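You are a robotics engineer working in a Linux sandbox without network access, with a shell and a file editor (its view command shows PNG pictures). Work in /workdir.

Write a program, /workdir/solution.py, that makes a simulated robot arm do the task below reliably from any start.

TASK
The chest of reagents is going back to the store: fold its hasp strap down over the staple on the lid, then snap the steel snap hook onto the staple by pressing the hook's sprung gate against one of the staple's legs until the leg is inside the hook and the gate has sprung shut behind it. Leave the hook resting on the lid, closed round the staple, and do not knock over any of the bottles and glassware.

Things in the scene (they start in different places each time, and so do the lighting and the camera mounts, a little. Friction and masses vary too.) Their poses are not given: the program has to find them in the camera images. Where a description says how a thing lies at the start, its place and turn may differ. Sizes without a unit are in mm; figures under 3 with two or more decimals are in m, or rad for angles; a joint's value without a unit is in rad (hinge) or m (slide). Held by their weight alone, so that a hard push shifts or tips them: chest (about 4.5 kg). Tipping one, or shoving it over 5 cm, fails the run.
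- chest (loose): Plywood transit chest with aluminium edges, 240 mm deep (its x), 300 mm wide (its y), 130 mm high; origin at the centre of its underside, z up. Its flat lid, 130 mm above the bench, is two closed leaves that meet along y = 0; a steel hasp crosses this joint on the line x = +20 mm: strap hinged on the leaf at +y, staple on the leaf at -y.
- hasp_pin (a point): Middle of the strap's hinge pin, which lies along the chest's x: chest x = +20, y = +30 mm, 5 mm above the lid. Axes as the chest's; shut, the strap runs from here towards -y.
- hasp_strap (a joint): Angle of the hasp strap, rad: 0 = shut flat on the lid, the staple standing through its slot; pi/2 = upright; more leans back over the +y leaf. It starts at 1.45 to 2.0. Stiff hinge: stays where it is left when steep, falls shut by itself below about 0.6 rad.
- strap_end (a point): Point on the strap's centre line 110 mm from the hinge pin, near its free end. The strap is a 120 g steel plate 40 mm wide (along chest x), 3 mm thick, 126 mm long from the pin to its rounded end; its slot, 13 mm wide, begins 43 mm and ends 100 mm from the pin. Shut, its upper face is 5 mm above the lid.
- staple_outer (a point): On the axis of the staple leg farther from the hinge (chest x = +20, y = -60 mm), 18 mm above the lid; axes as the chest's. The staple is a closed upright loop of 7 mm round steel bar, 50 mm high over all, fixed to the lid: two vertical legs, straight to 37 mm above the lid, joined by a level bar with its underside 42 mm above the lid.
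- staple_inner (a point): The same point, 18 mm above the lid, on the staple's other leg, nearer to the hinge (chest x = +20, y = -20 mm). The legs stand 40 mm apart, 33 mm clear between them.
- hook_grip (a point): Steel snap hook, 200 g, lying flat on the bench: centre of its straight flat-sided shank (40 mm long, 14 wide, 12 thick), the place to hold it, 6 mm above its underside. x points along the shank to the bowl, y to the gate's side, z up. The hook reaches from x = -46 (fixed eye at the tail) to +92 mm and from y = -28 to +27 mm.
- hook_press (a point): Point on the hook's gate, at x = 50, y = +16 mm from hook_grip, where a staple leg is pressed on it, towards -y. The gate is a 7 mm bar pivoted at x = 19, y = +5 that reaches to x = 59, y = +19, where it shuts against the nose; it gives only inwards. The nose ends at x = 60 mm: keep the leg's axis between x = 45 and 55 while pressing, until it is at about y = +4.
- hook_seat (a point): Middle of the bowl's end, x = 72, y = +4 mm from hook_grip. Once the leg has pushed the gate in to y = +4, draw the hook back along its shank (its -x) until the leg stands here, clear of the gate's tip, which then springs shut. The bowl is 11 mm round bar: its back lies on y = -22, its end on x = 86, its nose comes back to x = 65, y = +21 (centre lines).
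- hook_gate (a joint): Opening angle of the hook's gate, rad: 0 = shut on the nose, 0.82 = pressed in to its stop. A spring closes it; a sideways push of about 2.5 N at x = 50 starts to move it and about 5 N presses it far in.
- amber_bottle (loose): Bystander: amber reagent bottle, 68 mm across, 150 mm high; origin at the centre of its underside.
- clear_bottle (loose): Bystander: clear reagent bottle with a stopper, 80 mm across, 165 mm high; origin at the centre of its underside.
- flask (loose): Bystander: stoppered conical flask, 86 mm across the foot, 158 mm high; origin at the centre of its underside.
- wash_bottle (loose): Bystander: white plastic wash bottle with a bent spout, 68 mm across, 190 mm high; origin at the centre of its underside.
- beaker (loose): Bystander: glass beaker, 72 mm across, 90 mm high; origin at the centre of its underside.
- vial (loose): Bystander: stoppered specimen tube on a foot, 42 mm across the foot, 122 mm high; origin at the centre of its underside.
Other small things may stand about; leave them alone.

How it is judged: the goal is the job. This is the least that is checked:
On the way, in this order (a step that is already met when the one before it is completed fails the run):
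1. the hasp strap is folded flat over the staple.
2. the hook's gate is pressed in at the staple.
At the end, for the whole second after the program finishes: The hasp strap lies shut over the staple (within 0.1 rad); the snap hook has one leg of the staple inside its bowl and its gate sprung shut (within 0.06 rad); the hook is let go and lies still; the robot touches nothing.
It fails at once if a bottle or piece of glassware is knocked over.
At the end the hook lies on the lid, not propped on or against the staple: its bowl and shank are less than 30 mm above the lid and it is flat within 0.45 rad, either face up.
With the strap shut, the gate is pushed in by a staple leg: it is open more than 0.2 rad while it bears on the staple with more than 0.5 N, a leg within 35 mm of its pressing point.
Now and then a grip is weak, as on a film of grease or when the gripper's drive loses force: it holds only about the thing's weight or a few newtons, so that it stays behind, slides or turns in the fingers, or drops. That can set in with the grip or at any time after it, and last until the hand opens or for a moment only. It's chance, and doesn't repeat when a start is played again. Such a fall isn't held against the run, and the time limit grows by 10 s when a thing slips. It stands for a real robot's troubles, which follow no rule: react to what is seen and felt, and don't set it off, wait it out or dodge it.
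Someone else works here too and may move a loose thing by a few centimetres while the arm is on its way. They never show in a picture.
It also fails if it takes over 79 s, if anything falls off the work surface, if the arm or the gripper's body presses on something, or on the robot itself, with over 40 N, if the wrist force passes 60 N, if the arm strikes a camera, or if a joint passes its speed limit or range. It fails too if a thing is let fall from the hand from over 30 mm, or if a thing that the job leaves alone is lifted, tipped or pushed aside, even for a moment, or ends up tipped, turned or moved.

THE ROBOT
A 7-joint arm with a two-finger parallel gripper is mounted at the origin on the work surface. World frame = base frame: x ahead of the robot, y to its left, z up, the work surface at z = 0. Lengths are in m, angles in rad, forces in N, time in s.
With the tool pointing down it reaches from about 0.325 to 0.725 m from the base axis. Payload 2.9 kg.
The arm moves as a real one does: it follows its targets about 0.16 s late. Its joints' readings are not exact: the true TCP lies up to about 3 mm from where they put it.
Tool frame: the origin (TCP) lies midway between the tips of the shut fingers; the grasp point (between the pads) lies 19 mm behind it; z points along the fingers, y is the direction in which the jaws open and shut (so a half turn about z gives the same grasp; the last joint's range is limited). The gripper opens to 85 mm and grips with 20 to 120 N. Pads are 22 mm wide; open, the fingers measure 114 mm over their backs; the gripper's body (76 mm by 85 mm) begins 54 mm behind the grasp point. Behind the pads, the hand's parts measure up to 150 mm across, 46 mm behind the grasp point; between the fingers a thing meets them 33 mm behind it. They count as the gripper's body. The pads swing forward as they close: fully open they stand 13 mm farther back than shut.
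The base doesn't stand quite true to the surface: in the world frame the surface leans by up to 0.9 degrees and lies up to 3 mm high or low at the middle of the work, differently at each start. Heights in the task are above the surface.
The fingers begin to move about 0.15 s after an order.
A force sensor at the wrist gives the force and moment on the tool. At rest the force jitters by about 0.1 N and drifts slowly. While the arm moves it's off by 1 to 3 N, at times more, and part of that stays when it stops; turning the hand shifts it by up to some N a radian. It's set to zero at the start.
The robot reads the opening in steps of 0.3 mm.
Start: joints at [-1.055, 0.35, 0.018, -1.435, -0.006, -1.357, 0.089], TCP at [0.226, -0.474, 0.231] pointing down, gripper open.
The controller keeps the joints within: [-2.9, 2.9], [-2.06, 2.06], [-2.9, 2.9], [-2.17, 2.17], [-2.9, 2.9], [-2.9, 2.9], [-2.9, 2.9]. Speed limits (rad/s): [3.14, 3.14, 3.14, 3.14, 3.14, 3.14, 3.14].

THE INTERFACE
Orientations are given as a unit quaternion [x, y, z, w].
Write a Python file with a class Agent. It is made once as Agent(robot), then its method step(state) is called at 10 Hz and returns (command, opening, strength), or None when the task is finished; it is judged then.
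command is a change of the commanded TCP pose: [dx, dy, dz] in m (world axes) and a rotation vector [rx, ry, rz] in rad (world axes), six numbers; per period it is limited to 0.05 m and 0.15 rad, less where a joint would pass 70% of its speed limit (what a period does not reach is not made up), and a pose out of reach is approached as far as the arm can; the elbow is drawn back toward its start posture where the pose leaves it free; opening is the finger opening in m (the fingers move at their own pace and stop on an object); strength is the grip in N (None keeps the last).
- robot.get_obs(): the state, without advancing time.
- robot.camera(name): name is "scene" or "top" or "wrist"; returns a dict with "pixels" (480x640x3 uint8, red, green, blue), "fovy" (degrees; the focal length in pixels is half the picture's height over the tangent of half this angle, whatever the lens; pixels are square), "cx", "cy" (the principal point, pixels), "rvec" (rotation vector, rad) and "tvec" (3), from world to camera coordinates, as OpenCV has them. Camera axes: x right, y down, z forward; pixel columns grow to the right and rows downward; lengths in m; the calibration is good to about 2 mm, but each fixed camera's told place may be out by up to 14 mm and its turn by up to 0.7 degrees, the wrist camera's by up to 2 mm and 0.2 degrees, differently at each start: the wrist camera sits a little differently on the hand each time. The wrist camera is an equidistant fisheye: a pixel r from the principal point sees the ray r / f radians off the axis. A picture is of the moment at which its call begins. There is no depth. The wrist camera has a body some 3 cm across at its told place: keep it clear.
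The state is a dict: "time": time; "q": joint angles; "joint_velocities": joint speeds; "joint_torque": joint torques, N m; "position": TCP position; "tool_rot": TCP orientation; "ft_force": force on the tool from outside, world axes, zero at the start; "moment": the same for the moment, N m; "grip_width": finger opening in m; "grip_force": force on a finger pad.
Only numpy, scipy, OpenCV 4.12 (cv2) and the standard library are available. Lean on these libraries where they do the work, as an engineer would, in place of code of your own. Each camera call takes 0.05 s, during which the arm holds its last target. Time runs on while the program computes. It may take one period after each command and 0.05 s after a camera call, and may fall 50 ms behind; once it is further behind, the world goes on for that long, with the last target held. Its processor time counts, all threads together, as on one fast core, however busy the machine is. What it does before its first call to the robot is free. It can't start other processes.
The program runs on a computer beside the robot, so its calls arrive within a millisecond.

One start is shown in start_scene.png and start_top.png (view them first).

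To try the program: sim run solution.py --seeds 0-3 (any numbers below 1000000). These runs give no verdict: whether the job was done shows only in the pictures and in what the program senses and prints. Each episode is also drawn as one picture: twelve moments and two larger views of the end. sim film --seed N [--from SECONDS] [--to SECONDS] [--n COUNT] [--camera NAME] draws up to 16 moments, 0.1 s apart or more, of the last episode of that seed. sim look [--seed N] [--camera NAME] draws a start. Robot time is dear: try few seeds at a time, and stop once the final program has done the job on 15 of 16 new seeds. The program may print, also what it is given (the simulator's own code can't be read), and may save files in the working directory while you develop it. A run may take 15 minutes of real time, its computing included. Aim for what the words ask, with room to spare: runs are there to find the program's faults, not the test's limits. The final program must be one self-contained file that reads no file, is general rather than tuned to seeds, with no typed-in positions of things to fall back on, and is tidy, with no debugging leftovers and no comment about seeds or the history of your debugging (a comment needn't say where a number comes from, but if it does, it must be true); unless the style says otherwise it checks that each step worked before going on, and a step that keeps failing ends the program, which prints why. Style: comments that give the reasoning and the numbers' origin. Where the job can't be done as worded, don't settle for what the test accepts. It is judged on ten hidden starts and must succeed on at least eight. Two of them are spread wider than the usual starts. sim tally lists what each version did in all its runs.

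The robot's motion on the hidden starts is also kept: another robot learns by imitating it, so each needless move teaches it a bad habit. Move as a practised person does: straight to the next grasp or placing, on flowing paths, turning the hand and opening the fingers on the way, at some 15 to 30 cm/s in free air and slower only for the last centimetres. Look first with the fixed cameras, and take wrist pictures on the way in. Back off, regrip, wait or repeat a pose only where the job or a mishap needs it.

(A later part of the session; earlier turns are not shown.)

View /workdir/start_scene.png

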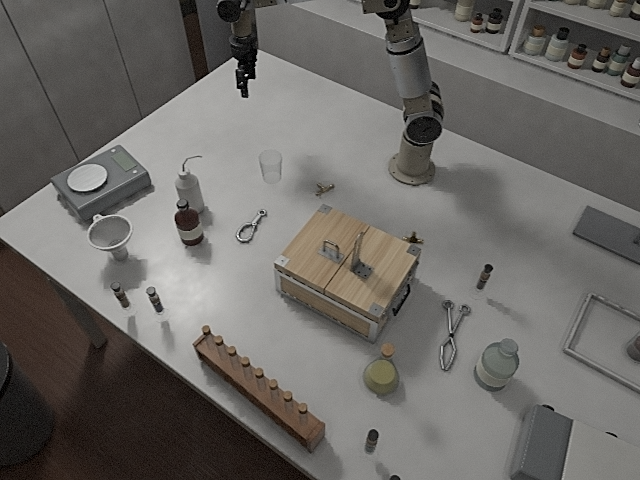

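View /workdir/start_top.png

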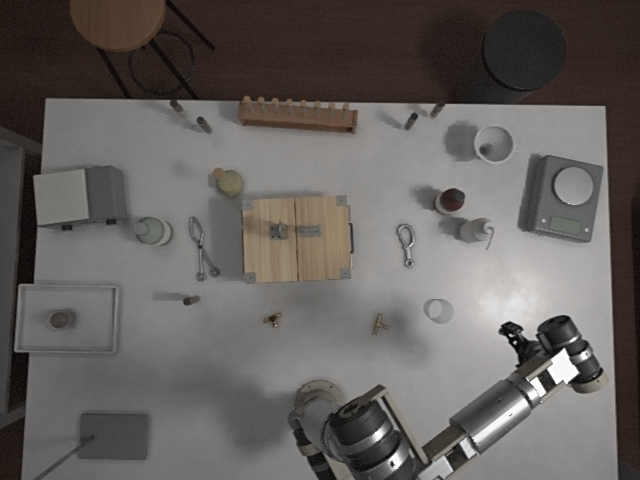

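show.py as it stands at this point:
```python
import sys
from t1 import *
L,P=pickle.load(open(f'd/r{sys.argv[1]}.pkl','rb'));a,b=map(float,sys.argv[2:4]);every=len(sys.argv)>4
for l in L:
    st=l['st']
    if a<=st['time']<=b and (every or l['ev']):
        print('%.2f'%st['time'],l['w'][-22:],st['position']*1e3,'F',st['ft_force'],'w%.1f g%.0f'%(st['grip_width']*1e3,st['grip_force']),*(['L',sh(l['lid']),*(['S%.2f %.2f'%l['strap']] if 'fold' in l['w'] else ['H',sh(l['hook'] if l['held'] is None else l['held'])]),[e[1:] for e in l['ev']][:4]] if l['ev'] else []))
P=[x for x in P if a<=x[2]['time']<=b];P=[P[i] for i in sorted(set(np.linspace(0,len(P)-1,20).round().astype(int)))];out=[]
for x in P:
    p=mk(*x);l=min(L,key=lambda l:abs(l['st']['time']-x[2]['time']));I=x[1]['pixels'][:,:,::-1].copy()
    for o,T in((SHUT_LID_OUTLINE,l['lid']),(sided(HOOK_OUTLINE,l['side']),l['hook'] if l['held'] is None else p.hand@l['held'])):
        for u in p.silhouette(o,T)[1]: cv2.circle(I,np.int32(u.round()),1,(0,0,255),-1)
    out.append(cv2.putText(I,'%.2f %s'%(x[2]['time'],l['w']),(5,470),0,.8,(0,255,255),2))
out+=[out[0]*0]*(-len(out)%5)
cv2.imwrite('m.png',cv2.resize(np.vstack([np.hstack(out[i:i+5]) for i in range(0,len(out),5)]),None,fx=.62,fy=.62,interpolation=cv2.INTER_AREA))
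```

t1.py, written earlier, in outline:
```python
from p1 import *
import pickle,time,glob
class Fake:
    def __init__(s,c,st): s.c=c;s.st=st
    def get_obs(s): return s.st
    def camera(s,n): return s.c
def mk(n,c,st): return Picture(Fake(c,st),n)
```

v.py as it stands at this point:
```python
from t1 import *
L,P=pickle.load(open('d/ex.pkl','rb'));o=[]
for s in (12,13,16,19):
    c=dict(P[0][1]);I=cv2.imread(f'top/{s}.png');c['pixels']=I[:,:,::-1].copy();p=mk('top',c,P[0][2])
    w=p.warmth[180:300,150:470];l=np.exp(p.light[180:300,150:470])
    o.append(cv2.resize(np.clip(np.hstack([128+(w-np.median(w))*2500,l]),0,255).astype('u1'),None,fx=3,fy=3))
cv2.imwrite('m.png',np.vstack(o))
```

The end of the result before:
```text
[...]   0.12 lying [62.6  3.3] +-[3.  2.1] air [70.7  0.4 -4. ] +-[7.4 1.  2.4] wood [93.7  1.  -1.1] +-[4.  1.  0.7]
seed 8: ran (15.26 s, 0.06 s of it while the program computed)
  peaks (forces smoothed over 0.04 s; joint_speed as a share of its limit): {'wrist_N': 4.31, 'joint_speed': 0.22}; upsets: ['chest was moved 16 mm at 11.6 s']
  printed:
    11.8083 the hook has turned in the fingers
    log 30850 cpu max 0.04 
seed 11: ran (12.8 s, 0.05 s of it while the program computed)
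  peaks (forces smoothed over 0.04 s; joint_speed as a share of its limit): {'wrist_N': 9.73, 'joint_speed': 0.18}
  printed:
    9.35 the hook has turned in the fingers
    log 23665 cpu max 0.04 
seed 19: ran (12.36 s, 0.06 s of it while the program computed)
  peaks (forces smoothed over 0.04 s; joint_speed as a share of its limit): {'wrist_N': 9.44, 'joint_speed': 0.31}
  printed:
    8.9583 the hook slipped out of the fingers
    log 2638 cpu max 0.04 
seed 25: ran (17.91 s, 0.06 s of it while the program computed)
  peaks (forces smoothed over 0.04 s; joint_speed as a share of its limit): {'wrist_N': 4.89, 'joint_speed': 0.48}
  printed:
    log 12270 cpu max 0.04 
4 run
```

```bash
cd /workdir; c(){ sed -E 's/ L \[[^]]*\] \[[^]]*\]//'; }; python3 show.py 30850 5 14 |c; cp m.png m1.png;  python3 show.py 23665 7.8 10.5 1|c; python3 show.py 23665 5 10.5 >/dev/null; cp m.png m2.png;  python3 show.py 2638 7.6 9.6 1|c; python3 show.py 2638 5 9.6 >/dev/null
```

View /workdir/m1.png

View /workdir/m2.png

View /workdir/m.png

```text
5.66 pick_hook.go [598.6 -50.6 218.8] F [ 0.1 -0.9 -0.7] w30.0 g0 H [ 589.1 -269.6    6. ] [-6.  0.  0.] [(0.71, 94), (0.74, 94)]
5.91 pick_hook.go [ 595.9 -116.2  225.2] F [0.2 0.  0.2] w30.0 g0 H [ 592.3 -262.     3.1] [-8.6 -0.   0.1] [(0.94, 94)]
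6.16 pick_hook.go [ 591.6 -189.6  225.4] F [1.  0.4 0. ] w30.0 g0 H [ 593.1 -262.3    2.7] [-8.5 -0.   0.1] [(0.99, 94)]
6.41 pick_hook.go [ 587.4 -247.5  215.6] F [ 0.8 -1.   0.7] w30.0 g0 H [ 593.9 -261.8    2.5] [-8.6  0.   0.1] [(0.97, 94)]
6.66 pick_hook.go [ 592.6 -259.2  181.8] F [-0.1 -0.2  0.2] w30.0 g0 H [ 594.2 -261.2    2.2] [-8.7  0.   0.1] [(0.97, 94)]
6.91 pick_hook.go [ 595.3 -256.2  137.5] F [0.1 0.3 0.2] w30.0 g0 H [ 594.  -261.8    1.9] [-8.5  0.   0.1] [(0.93, 88)]
7.16 pick_hook.go [ 595.5 -256.4   92.5] F [0.6 0.3 0.2] w30.0 g0 H [ 593.7 -262.2    1.6] [-8.3 -0.   0.1] [(0.95, 82)]
7.41 pick_hook.arrive.wait [ 595.6 -255.8   48.7] F [-0.8 -0.2 -0.9] w30.0 g0 H [ 593.4 -262.3    2.2] [-8.3 -0.1  0.1] [(0.86, 76)]
7.66 pick_hook.arrive.wait [ 593.3 -258.3   18.3] F [ 0.1  0.8 -0.5] w30.0 g0 H [ 593.5 -262.1    3. ] [-8.8 -0.2  0.2] [(0.76, 71), (0.76, 70)]
7.91 pick_hook.arrive.wait [ 590.3 -262.8    4.2] F [ 0.6  0.  -0.3] w30.0 g0 H [ 593.5 -262.1    3. ] [-8.8 -0.2  0.2] [(0.73, 70), (0.7, 69)]
8.16 pick_hook.arrive.wait [ 589.  -265.2    1.5] F [ 0.3 -0.4 -0. ] w30.0 g0 H [ 593.5 -262.1    3. ] [-8.8 -0.2  0.2] [(0.7, 69), (0.7, 69)]
8.81 carry_hook.go [ 590.4 -262.1    1.2] F [ 0.6 -0.6  4.3] w11.3 g81 H [3.1 1.  0.3] [-0.3 -3.2  0.5] [(0.7, 69)]
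9.06 carry_hook.go [ 586.1 -259.4    3.6] F [ 1.1  0.4 -4.2] w11.3 g80 H [ 3.   0.8 -1. ] [-0.1 -4.6  0.8] [(0.72, 69)]
9.31 carry_hook.go [ 588.  -261.4   50.3] F [ 0.4  0.3 -1.7] w11.3 g80 H [ 3.5 -0.4 -1.6] [ 0.3 -3.   0.8] [(1.0, 70)]
9.56 carry_hook.go [ 589.2 -260.2  104.5] F [-0.1  0.5 -1.6] w11.3 g80 H [ 3.5 -0.5 -1.8] [ 0.2 -3.   0.7] [(1.0, 70)]
9.81 carry_hook.go [ 589.5 -259.5  158.9] F [ 0.9 -0.6 -1.1] w11.3 g80 H [ 3.5 -0.5 -2.1] [ 0.3 -3.5  0.7] [(0.99, 70)]
10.06 carry_hook.go [ 585.1 -243.5  199.2] F [ 0.4 -1.9 -0.9] w11.3 g80 H [ 3.5 -0.5 -2. ] [ 0.2 -3.6  0.6] [(0.99, 70)]
10.31 carry_hook.go [ 578.6 -172.8  206.4] F [ 0.9  0.8 -1.7] w11.3 g80 H [ 3.3 -0.4 -2.4] [-0.  -3.8  0.8] [(0.91, 70)]
10.56 carry_hook.go [ 567.6 -102.2  207.8] F [-0.3  0.2 -1.8] w11.3 g80 H [ 3.4 -0.7 -3.2] [ 0.2 -5.2  0.7] [(0.81, 70)]
10.81 carry_hook.go [557.2 -37.5 208.4] F [-0.  -0.  -1.8] w11.3 g80 H [ 3.5 -0.6 -2.7] [ 0.2 -5.8  0.6] [(0.76, 70), (0.93, 165)]
11.06 snap_hook.go [547.8   4.6 199.7] F [-0.3  0.3 -1.6] w11.3 g80 H [ 3.4 -0.7 -3.2] [ 0.4 -5.4  0.9] [(0.92, 64), (0.9, 160)]
11.31 snap_hook.go [548.1   6.3 170.2] F [ 0.1  0.5 -1.8] w11.3 g80 H [ 3.3 -0.9 -3.3] [ 0.6 -5.4  0.9] [(0.83, 63), (0.96, 134)]
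11.56 snap_hook.go [548.9   5.6 152.2] F [ 0.8 -0.8 -2.2] w11.3 g80 H [ 3.3 -1.2 -3.7] [ 0.5 -5.1  1. ] [(0.79, 62), (0.91, 122)]
11.81 wait [549.2  30.2 148.2] F [ 0.3 -0.5 -1.4] w11.3 g80 H [ 593.5 -262.1    3. ] [-8.8 -0.2  0.2] [(0.72, 57)]
7.80 pick_hook.go [ 368.5 -425.7   78.5] F [0.4 0.  0.5] w30.0 g0 H [ 370.5 -426.3    0.4] [-24.1  -0.1  -0. ] [(0.72, 82), (0.7, 82)]
7.95 pick_hook.go [ 368.5 -426.1   53.7] F [-0.7  0.6  1. ] w30.0 g0
8.05 pick_hook.arrive.wait [ 368.6 -426.3   37.4] F [-0.5 -0.6 -0.5] w30.0 g0 H [ 370.5 -426.3    0.4] [-24.1  -0.1  -0. ] [(0.68, 76), (0.55, 74)]
8.20 pick_hook.arrive.wait [ 368.6 -425.9   20.6] F [ 0.3 -0.2  0.1] w30.0 g0
8.30 pick_hook.arrive.wait [ 368.4 -425.3   11.6] F [ 0.2 -0.3 -0.1] w30.0 g0 H [ 370.5 -426.3    0.4] [-24.1  -0.1  -0. ] [(0.56, 70), (0.5, 70)]
8.45 pick_hook.arrive.wait [ 368.3 -424.6    3.2] F [-0.3 -0.2 -0.1] w30.0 g0
8.55 pick_hook.wait [ 368.3 -424.5    0.8] F [ 0.1 -0.2 -0.1] w30.0 g0 H [ 370.5 -426.3    0.4] [-24.1  -0.1  -0. ] [(0.57, 68), (0.51, 68)]
8.70 pick_hook.wait [ 368.  -424.8   -0.4] F [-0.   0.   0.1] w30.0 g0
8.80 pick_hook.wait [ 367.9 -424.9   -0.6] F [-0.1 -0.1  0.1] w24.1 g0
8.90 pick_hook.wait [ 367.8 -424.9   -0.5] F [0.2 0.1 3.3] w11.3 g81
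9.00 carry_hook.go [ 367.8 -424.9   -0.5] F [0.  0.2 6.3] w11.3 g81
9.10 carry_hook.go [ 367.8 -424.9   -0.5] F [-0.1  0.1  8.1] w11.3 g81 H [ 1.9 -0.3  0.3] [ 0.7 -6.8  0.1] [(0.53, 68)]
9.25 carry_hook.go [ 367.8 -424.9   -0.5] F [-0.3 -0.6  5. ] w11.3 g81
9.35 wait [ 365.2 -421.9    3.6] F [ 0.4  0.8 -4.1] w11.3 g80 H [ 370.5 -426.3    0.4] [-24.1  -0.1  -0. ] [(0.59, 68)]
9.50 wait [ 365.9 -423.6   20.4] F [ 0.5 -0.7  0.6] w11.3 g80
9.65 wait [ 368.3 -424.2   13.7] F [ 0.9 -0.3 -2.6] w11.3 g80
9.80 wait [ 366.3 -422.3    7.5] F [-0.2 -0.3 -2.3] w11.3 g80
9.95 wait [ 365.5 -422.     5.3] F [-0.4 -0.2 -2. ] w11.3 g80
10.10 wait [ 365.2 -421.9    4.4] F [-0.1  0.2 -2.1] w11.3 g80
10.25 wait [ 365.1 -421.8    4.1] F [-0.1 -0.1 -2. ] w11.3 g80
10.40 wait [ 365.1 -421.8    3.8] F [ 0. -0. -2.] w11.3 g80
7.71 pick_hook.go [ 493.7 -431.    76.3] F [-0.3  0.1  1. ] w30.0 g0
7.81 pick_hook.arrive.wait [ 493.8 -430.8   57.8] F [-0.6 -0.7 -0.1] w30.0 g0 H [ 493. -431.    6.] [0. 0. 0.] [(0.01, 78), (0.35, 72)]
7.96 pick_hook.arrive.wait [ 493.  -430.9   36.8] F [-0.3 -0.3  0.5] w30.0 g0
8.06 pick_hook.arrive.wait [ 491.8 -431.1   25.1] F [-0.4 -0.4  0.4] w30.0 g0 H [ 493. -431.    6.] [0. 0. 0.] [(0.01, 72), (0.21, 68)]
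8.21 pick_hook.arrive.wait [ 490.7 -431.    13.4] F [-0.2  0.   0.1] w30.0 g0
8.31 pick_hook.arrive.wait [ 490.3 -430.9    8.7] F [-0.4 -0.   0.3] w30.0 g0 H [ 493. -431.    6.] [0. 0. 0.] [(0.0, 70), (0.1, 68)]
8.46 pick_hook.wait [ 490.1 -431.     5.8] F [-0.2  0.1  1.5] w30.0 g1
8.56 pick_hook.wait [ 490.1 -431.     5.8] F [-0.3  0.4  3.1] w30.0 g1
8.66 pick_hook.wait [ 490.6 -432.6    6.1] F [ 0.1 -2.4  6. ] w24.1 g2
8.76 pick_hook.wait [ 488.8 -435.5    6.4] F [ 0.5 -2.4  7.8] w9.2 g4
8.86 carry_hook.go [ 487.7 -436.2    6.3] F [ 0.7 -1.8  7.9] w0.0 g4
8.96 wait [ 487.6 -436.2    6.3] F [ 0.7 -1.7  8.9] w0.0 g4
9.06 wait [ 487.5 -436.     6.3] F [ 0.8 -1.4  8.2] w0.0 g4
9.21 wait [ 487.5 -436.     6.3] F [-0.1 -1.1  7.4] w0.0 g4
9.36 wait [ 487.4 -436.     6.3] F [-0.1 -0.9  7. ] w0.0 g3
9.51 wait [ 487.4 -435.9    6.3] F [ 0.1 -0.9  6.7] w0.0 g3
```

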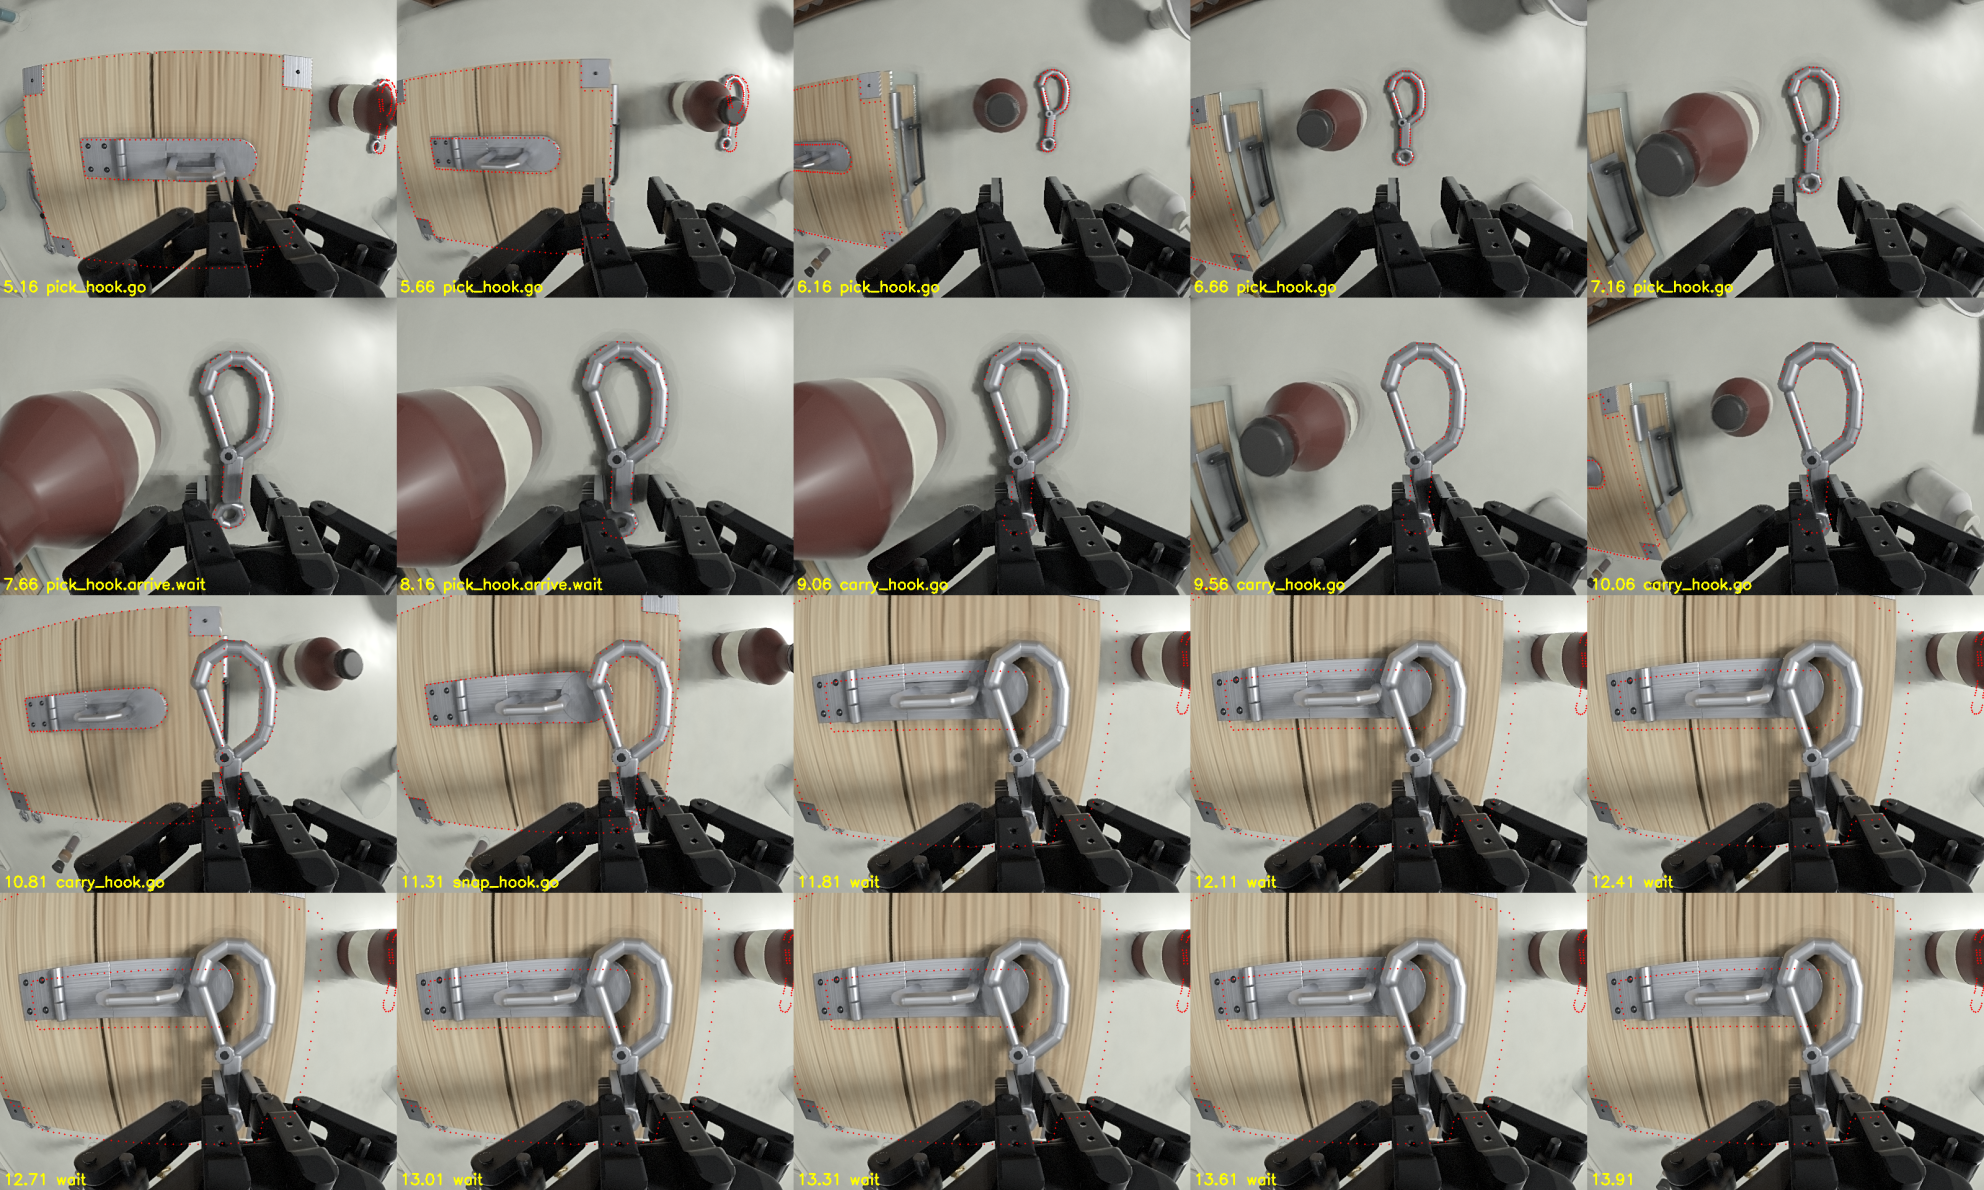

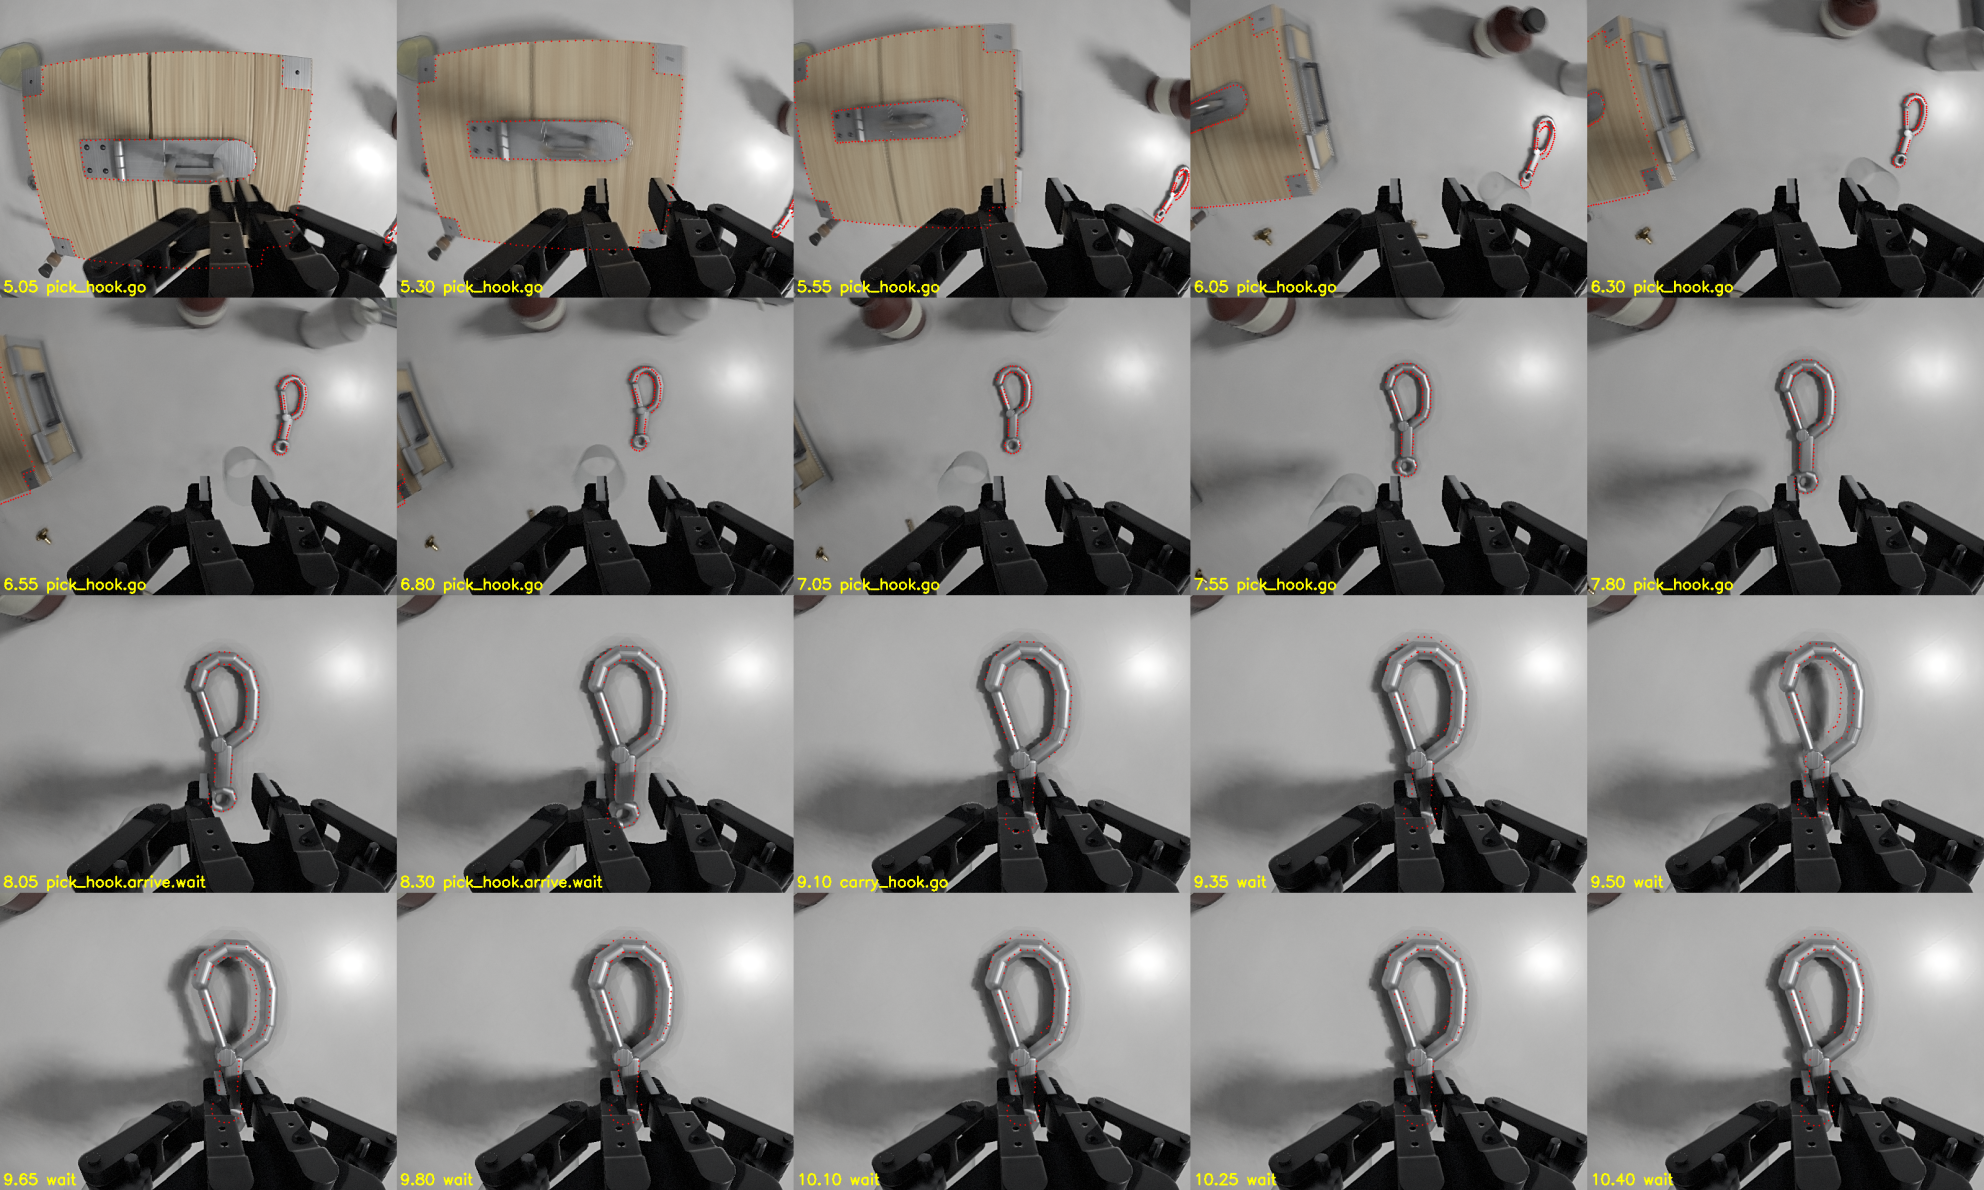

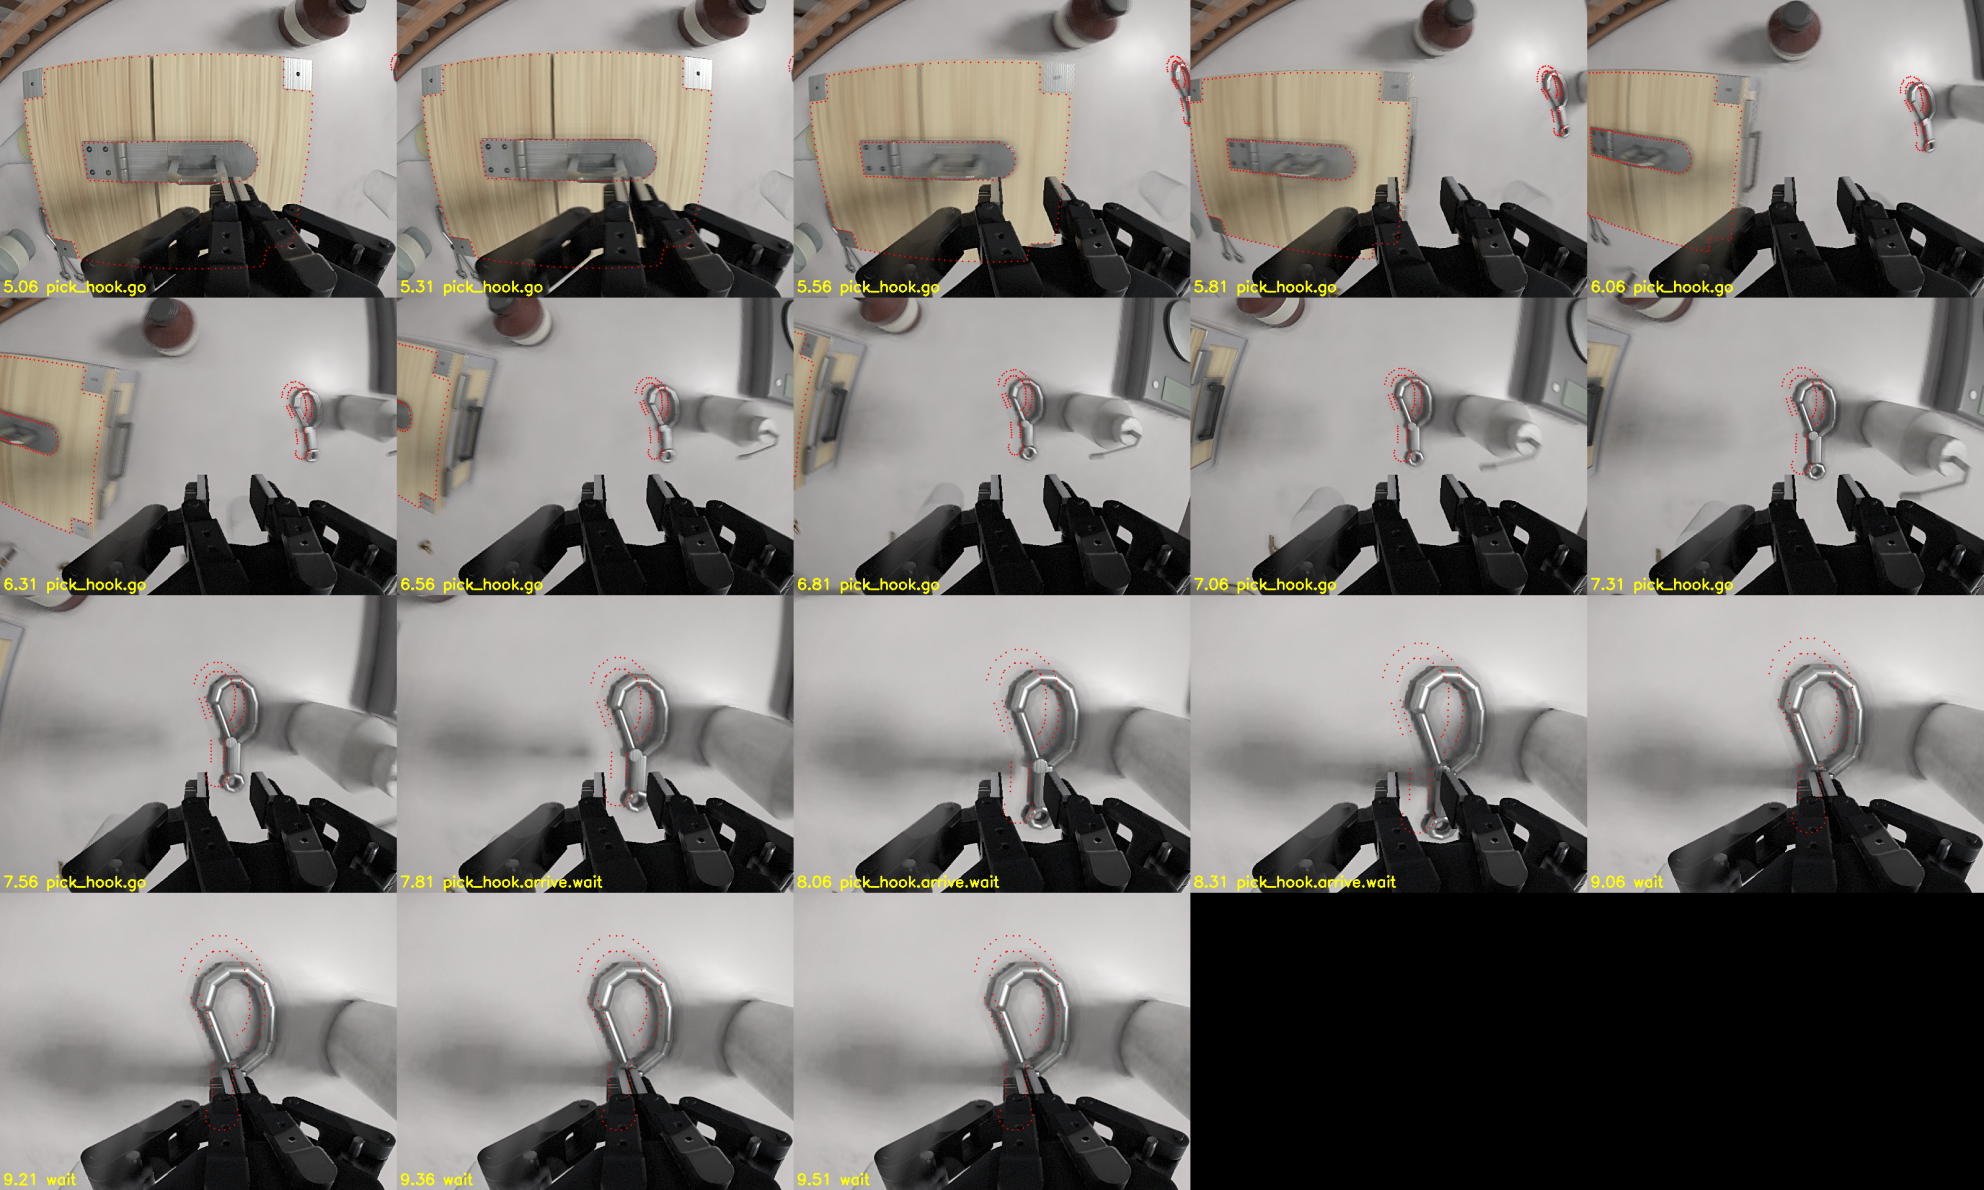

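```bash
cd /workdir; cat > v.py <<'E'
from t1 import *
rows=[[],[],[],[]]
for f in '2638 23665 30850 12270 9407 6883 21633 31457'.split():
    L,P=pickle.load(open(f'd/r{f}.pkl','rb'))
    for r,z in((0,.04),(2,.14)):
        x=[x for x in P[1:] if x[2]['position'][2]<z][0];p=mk(*x);l=min(L,key=lambda l:abs(l['st']['time']-x[2]['time']))
        T=l['hook'] if f!='2638' else pose([.48,-.443,.003],.05)
        X,Y=np.meshgrid(np.arange(105,-55,-1/3),np.arange(40,-40,-1/3),indexing='ij');u=p.project(apply(T,np.stack([X,Y,0*X],-1)/1e3))
        g=np.hypot(cv2.Scharr(p.light,-1,1,0),cv2.Scharr(p.light,-1,0,1))/32
        rows[r].append(cv2.remap(x[1]['pixels'][:,:,::-1],u.astype('f4'),None,1));rows[r+1].append(cv2.cvtColor(np.uint8(255*p.sample(g/(g+.06),u)),8))
cv2.imwrite('m.png',np.vstack([np.hstack(rows[i]) for i in (0,1,3)]))
E
python3 v.py
```

View /workdir/m.png

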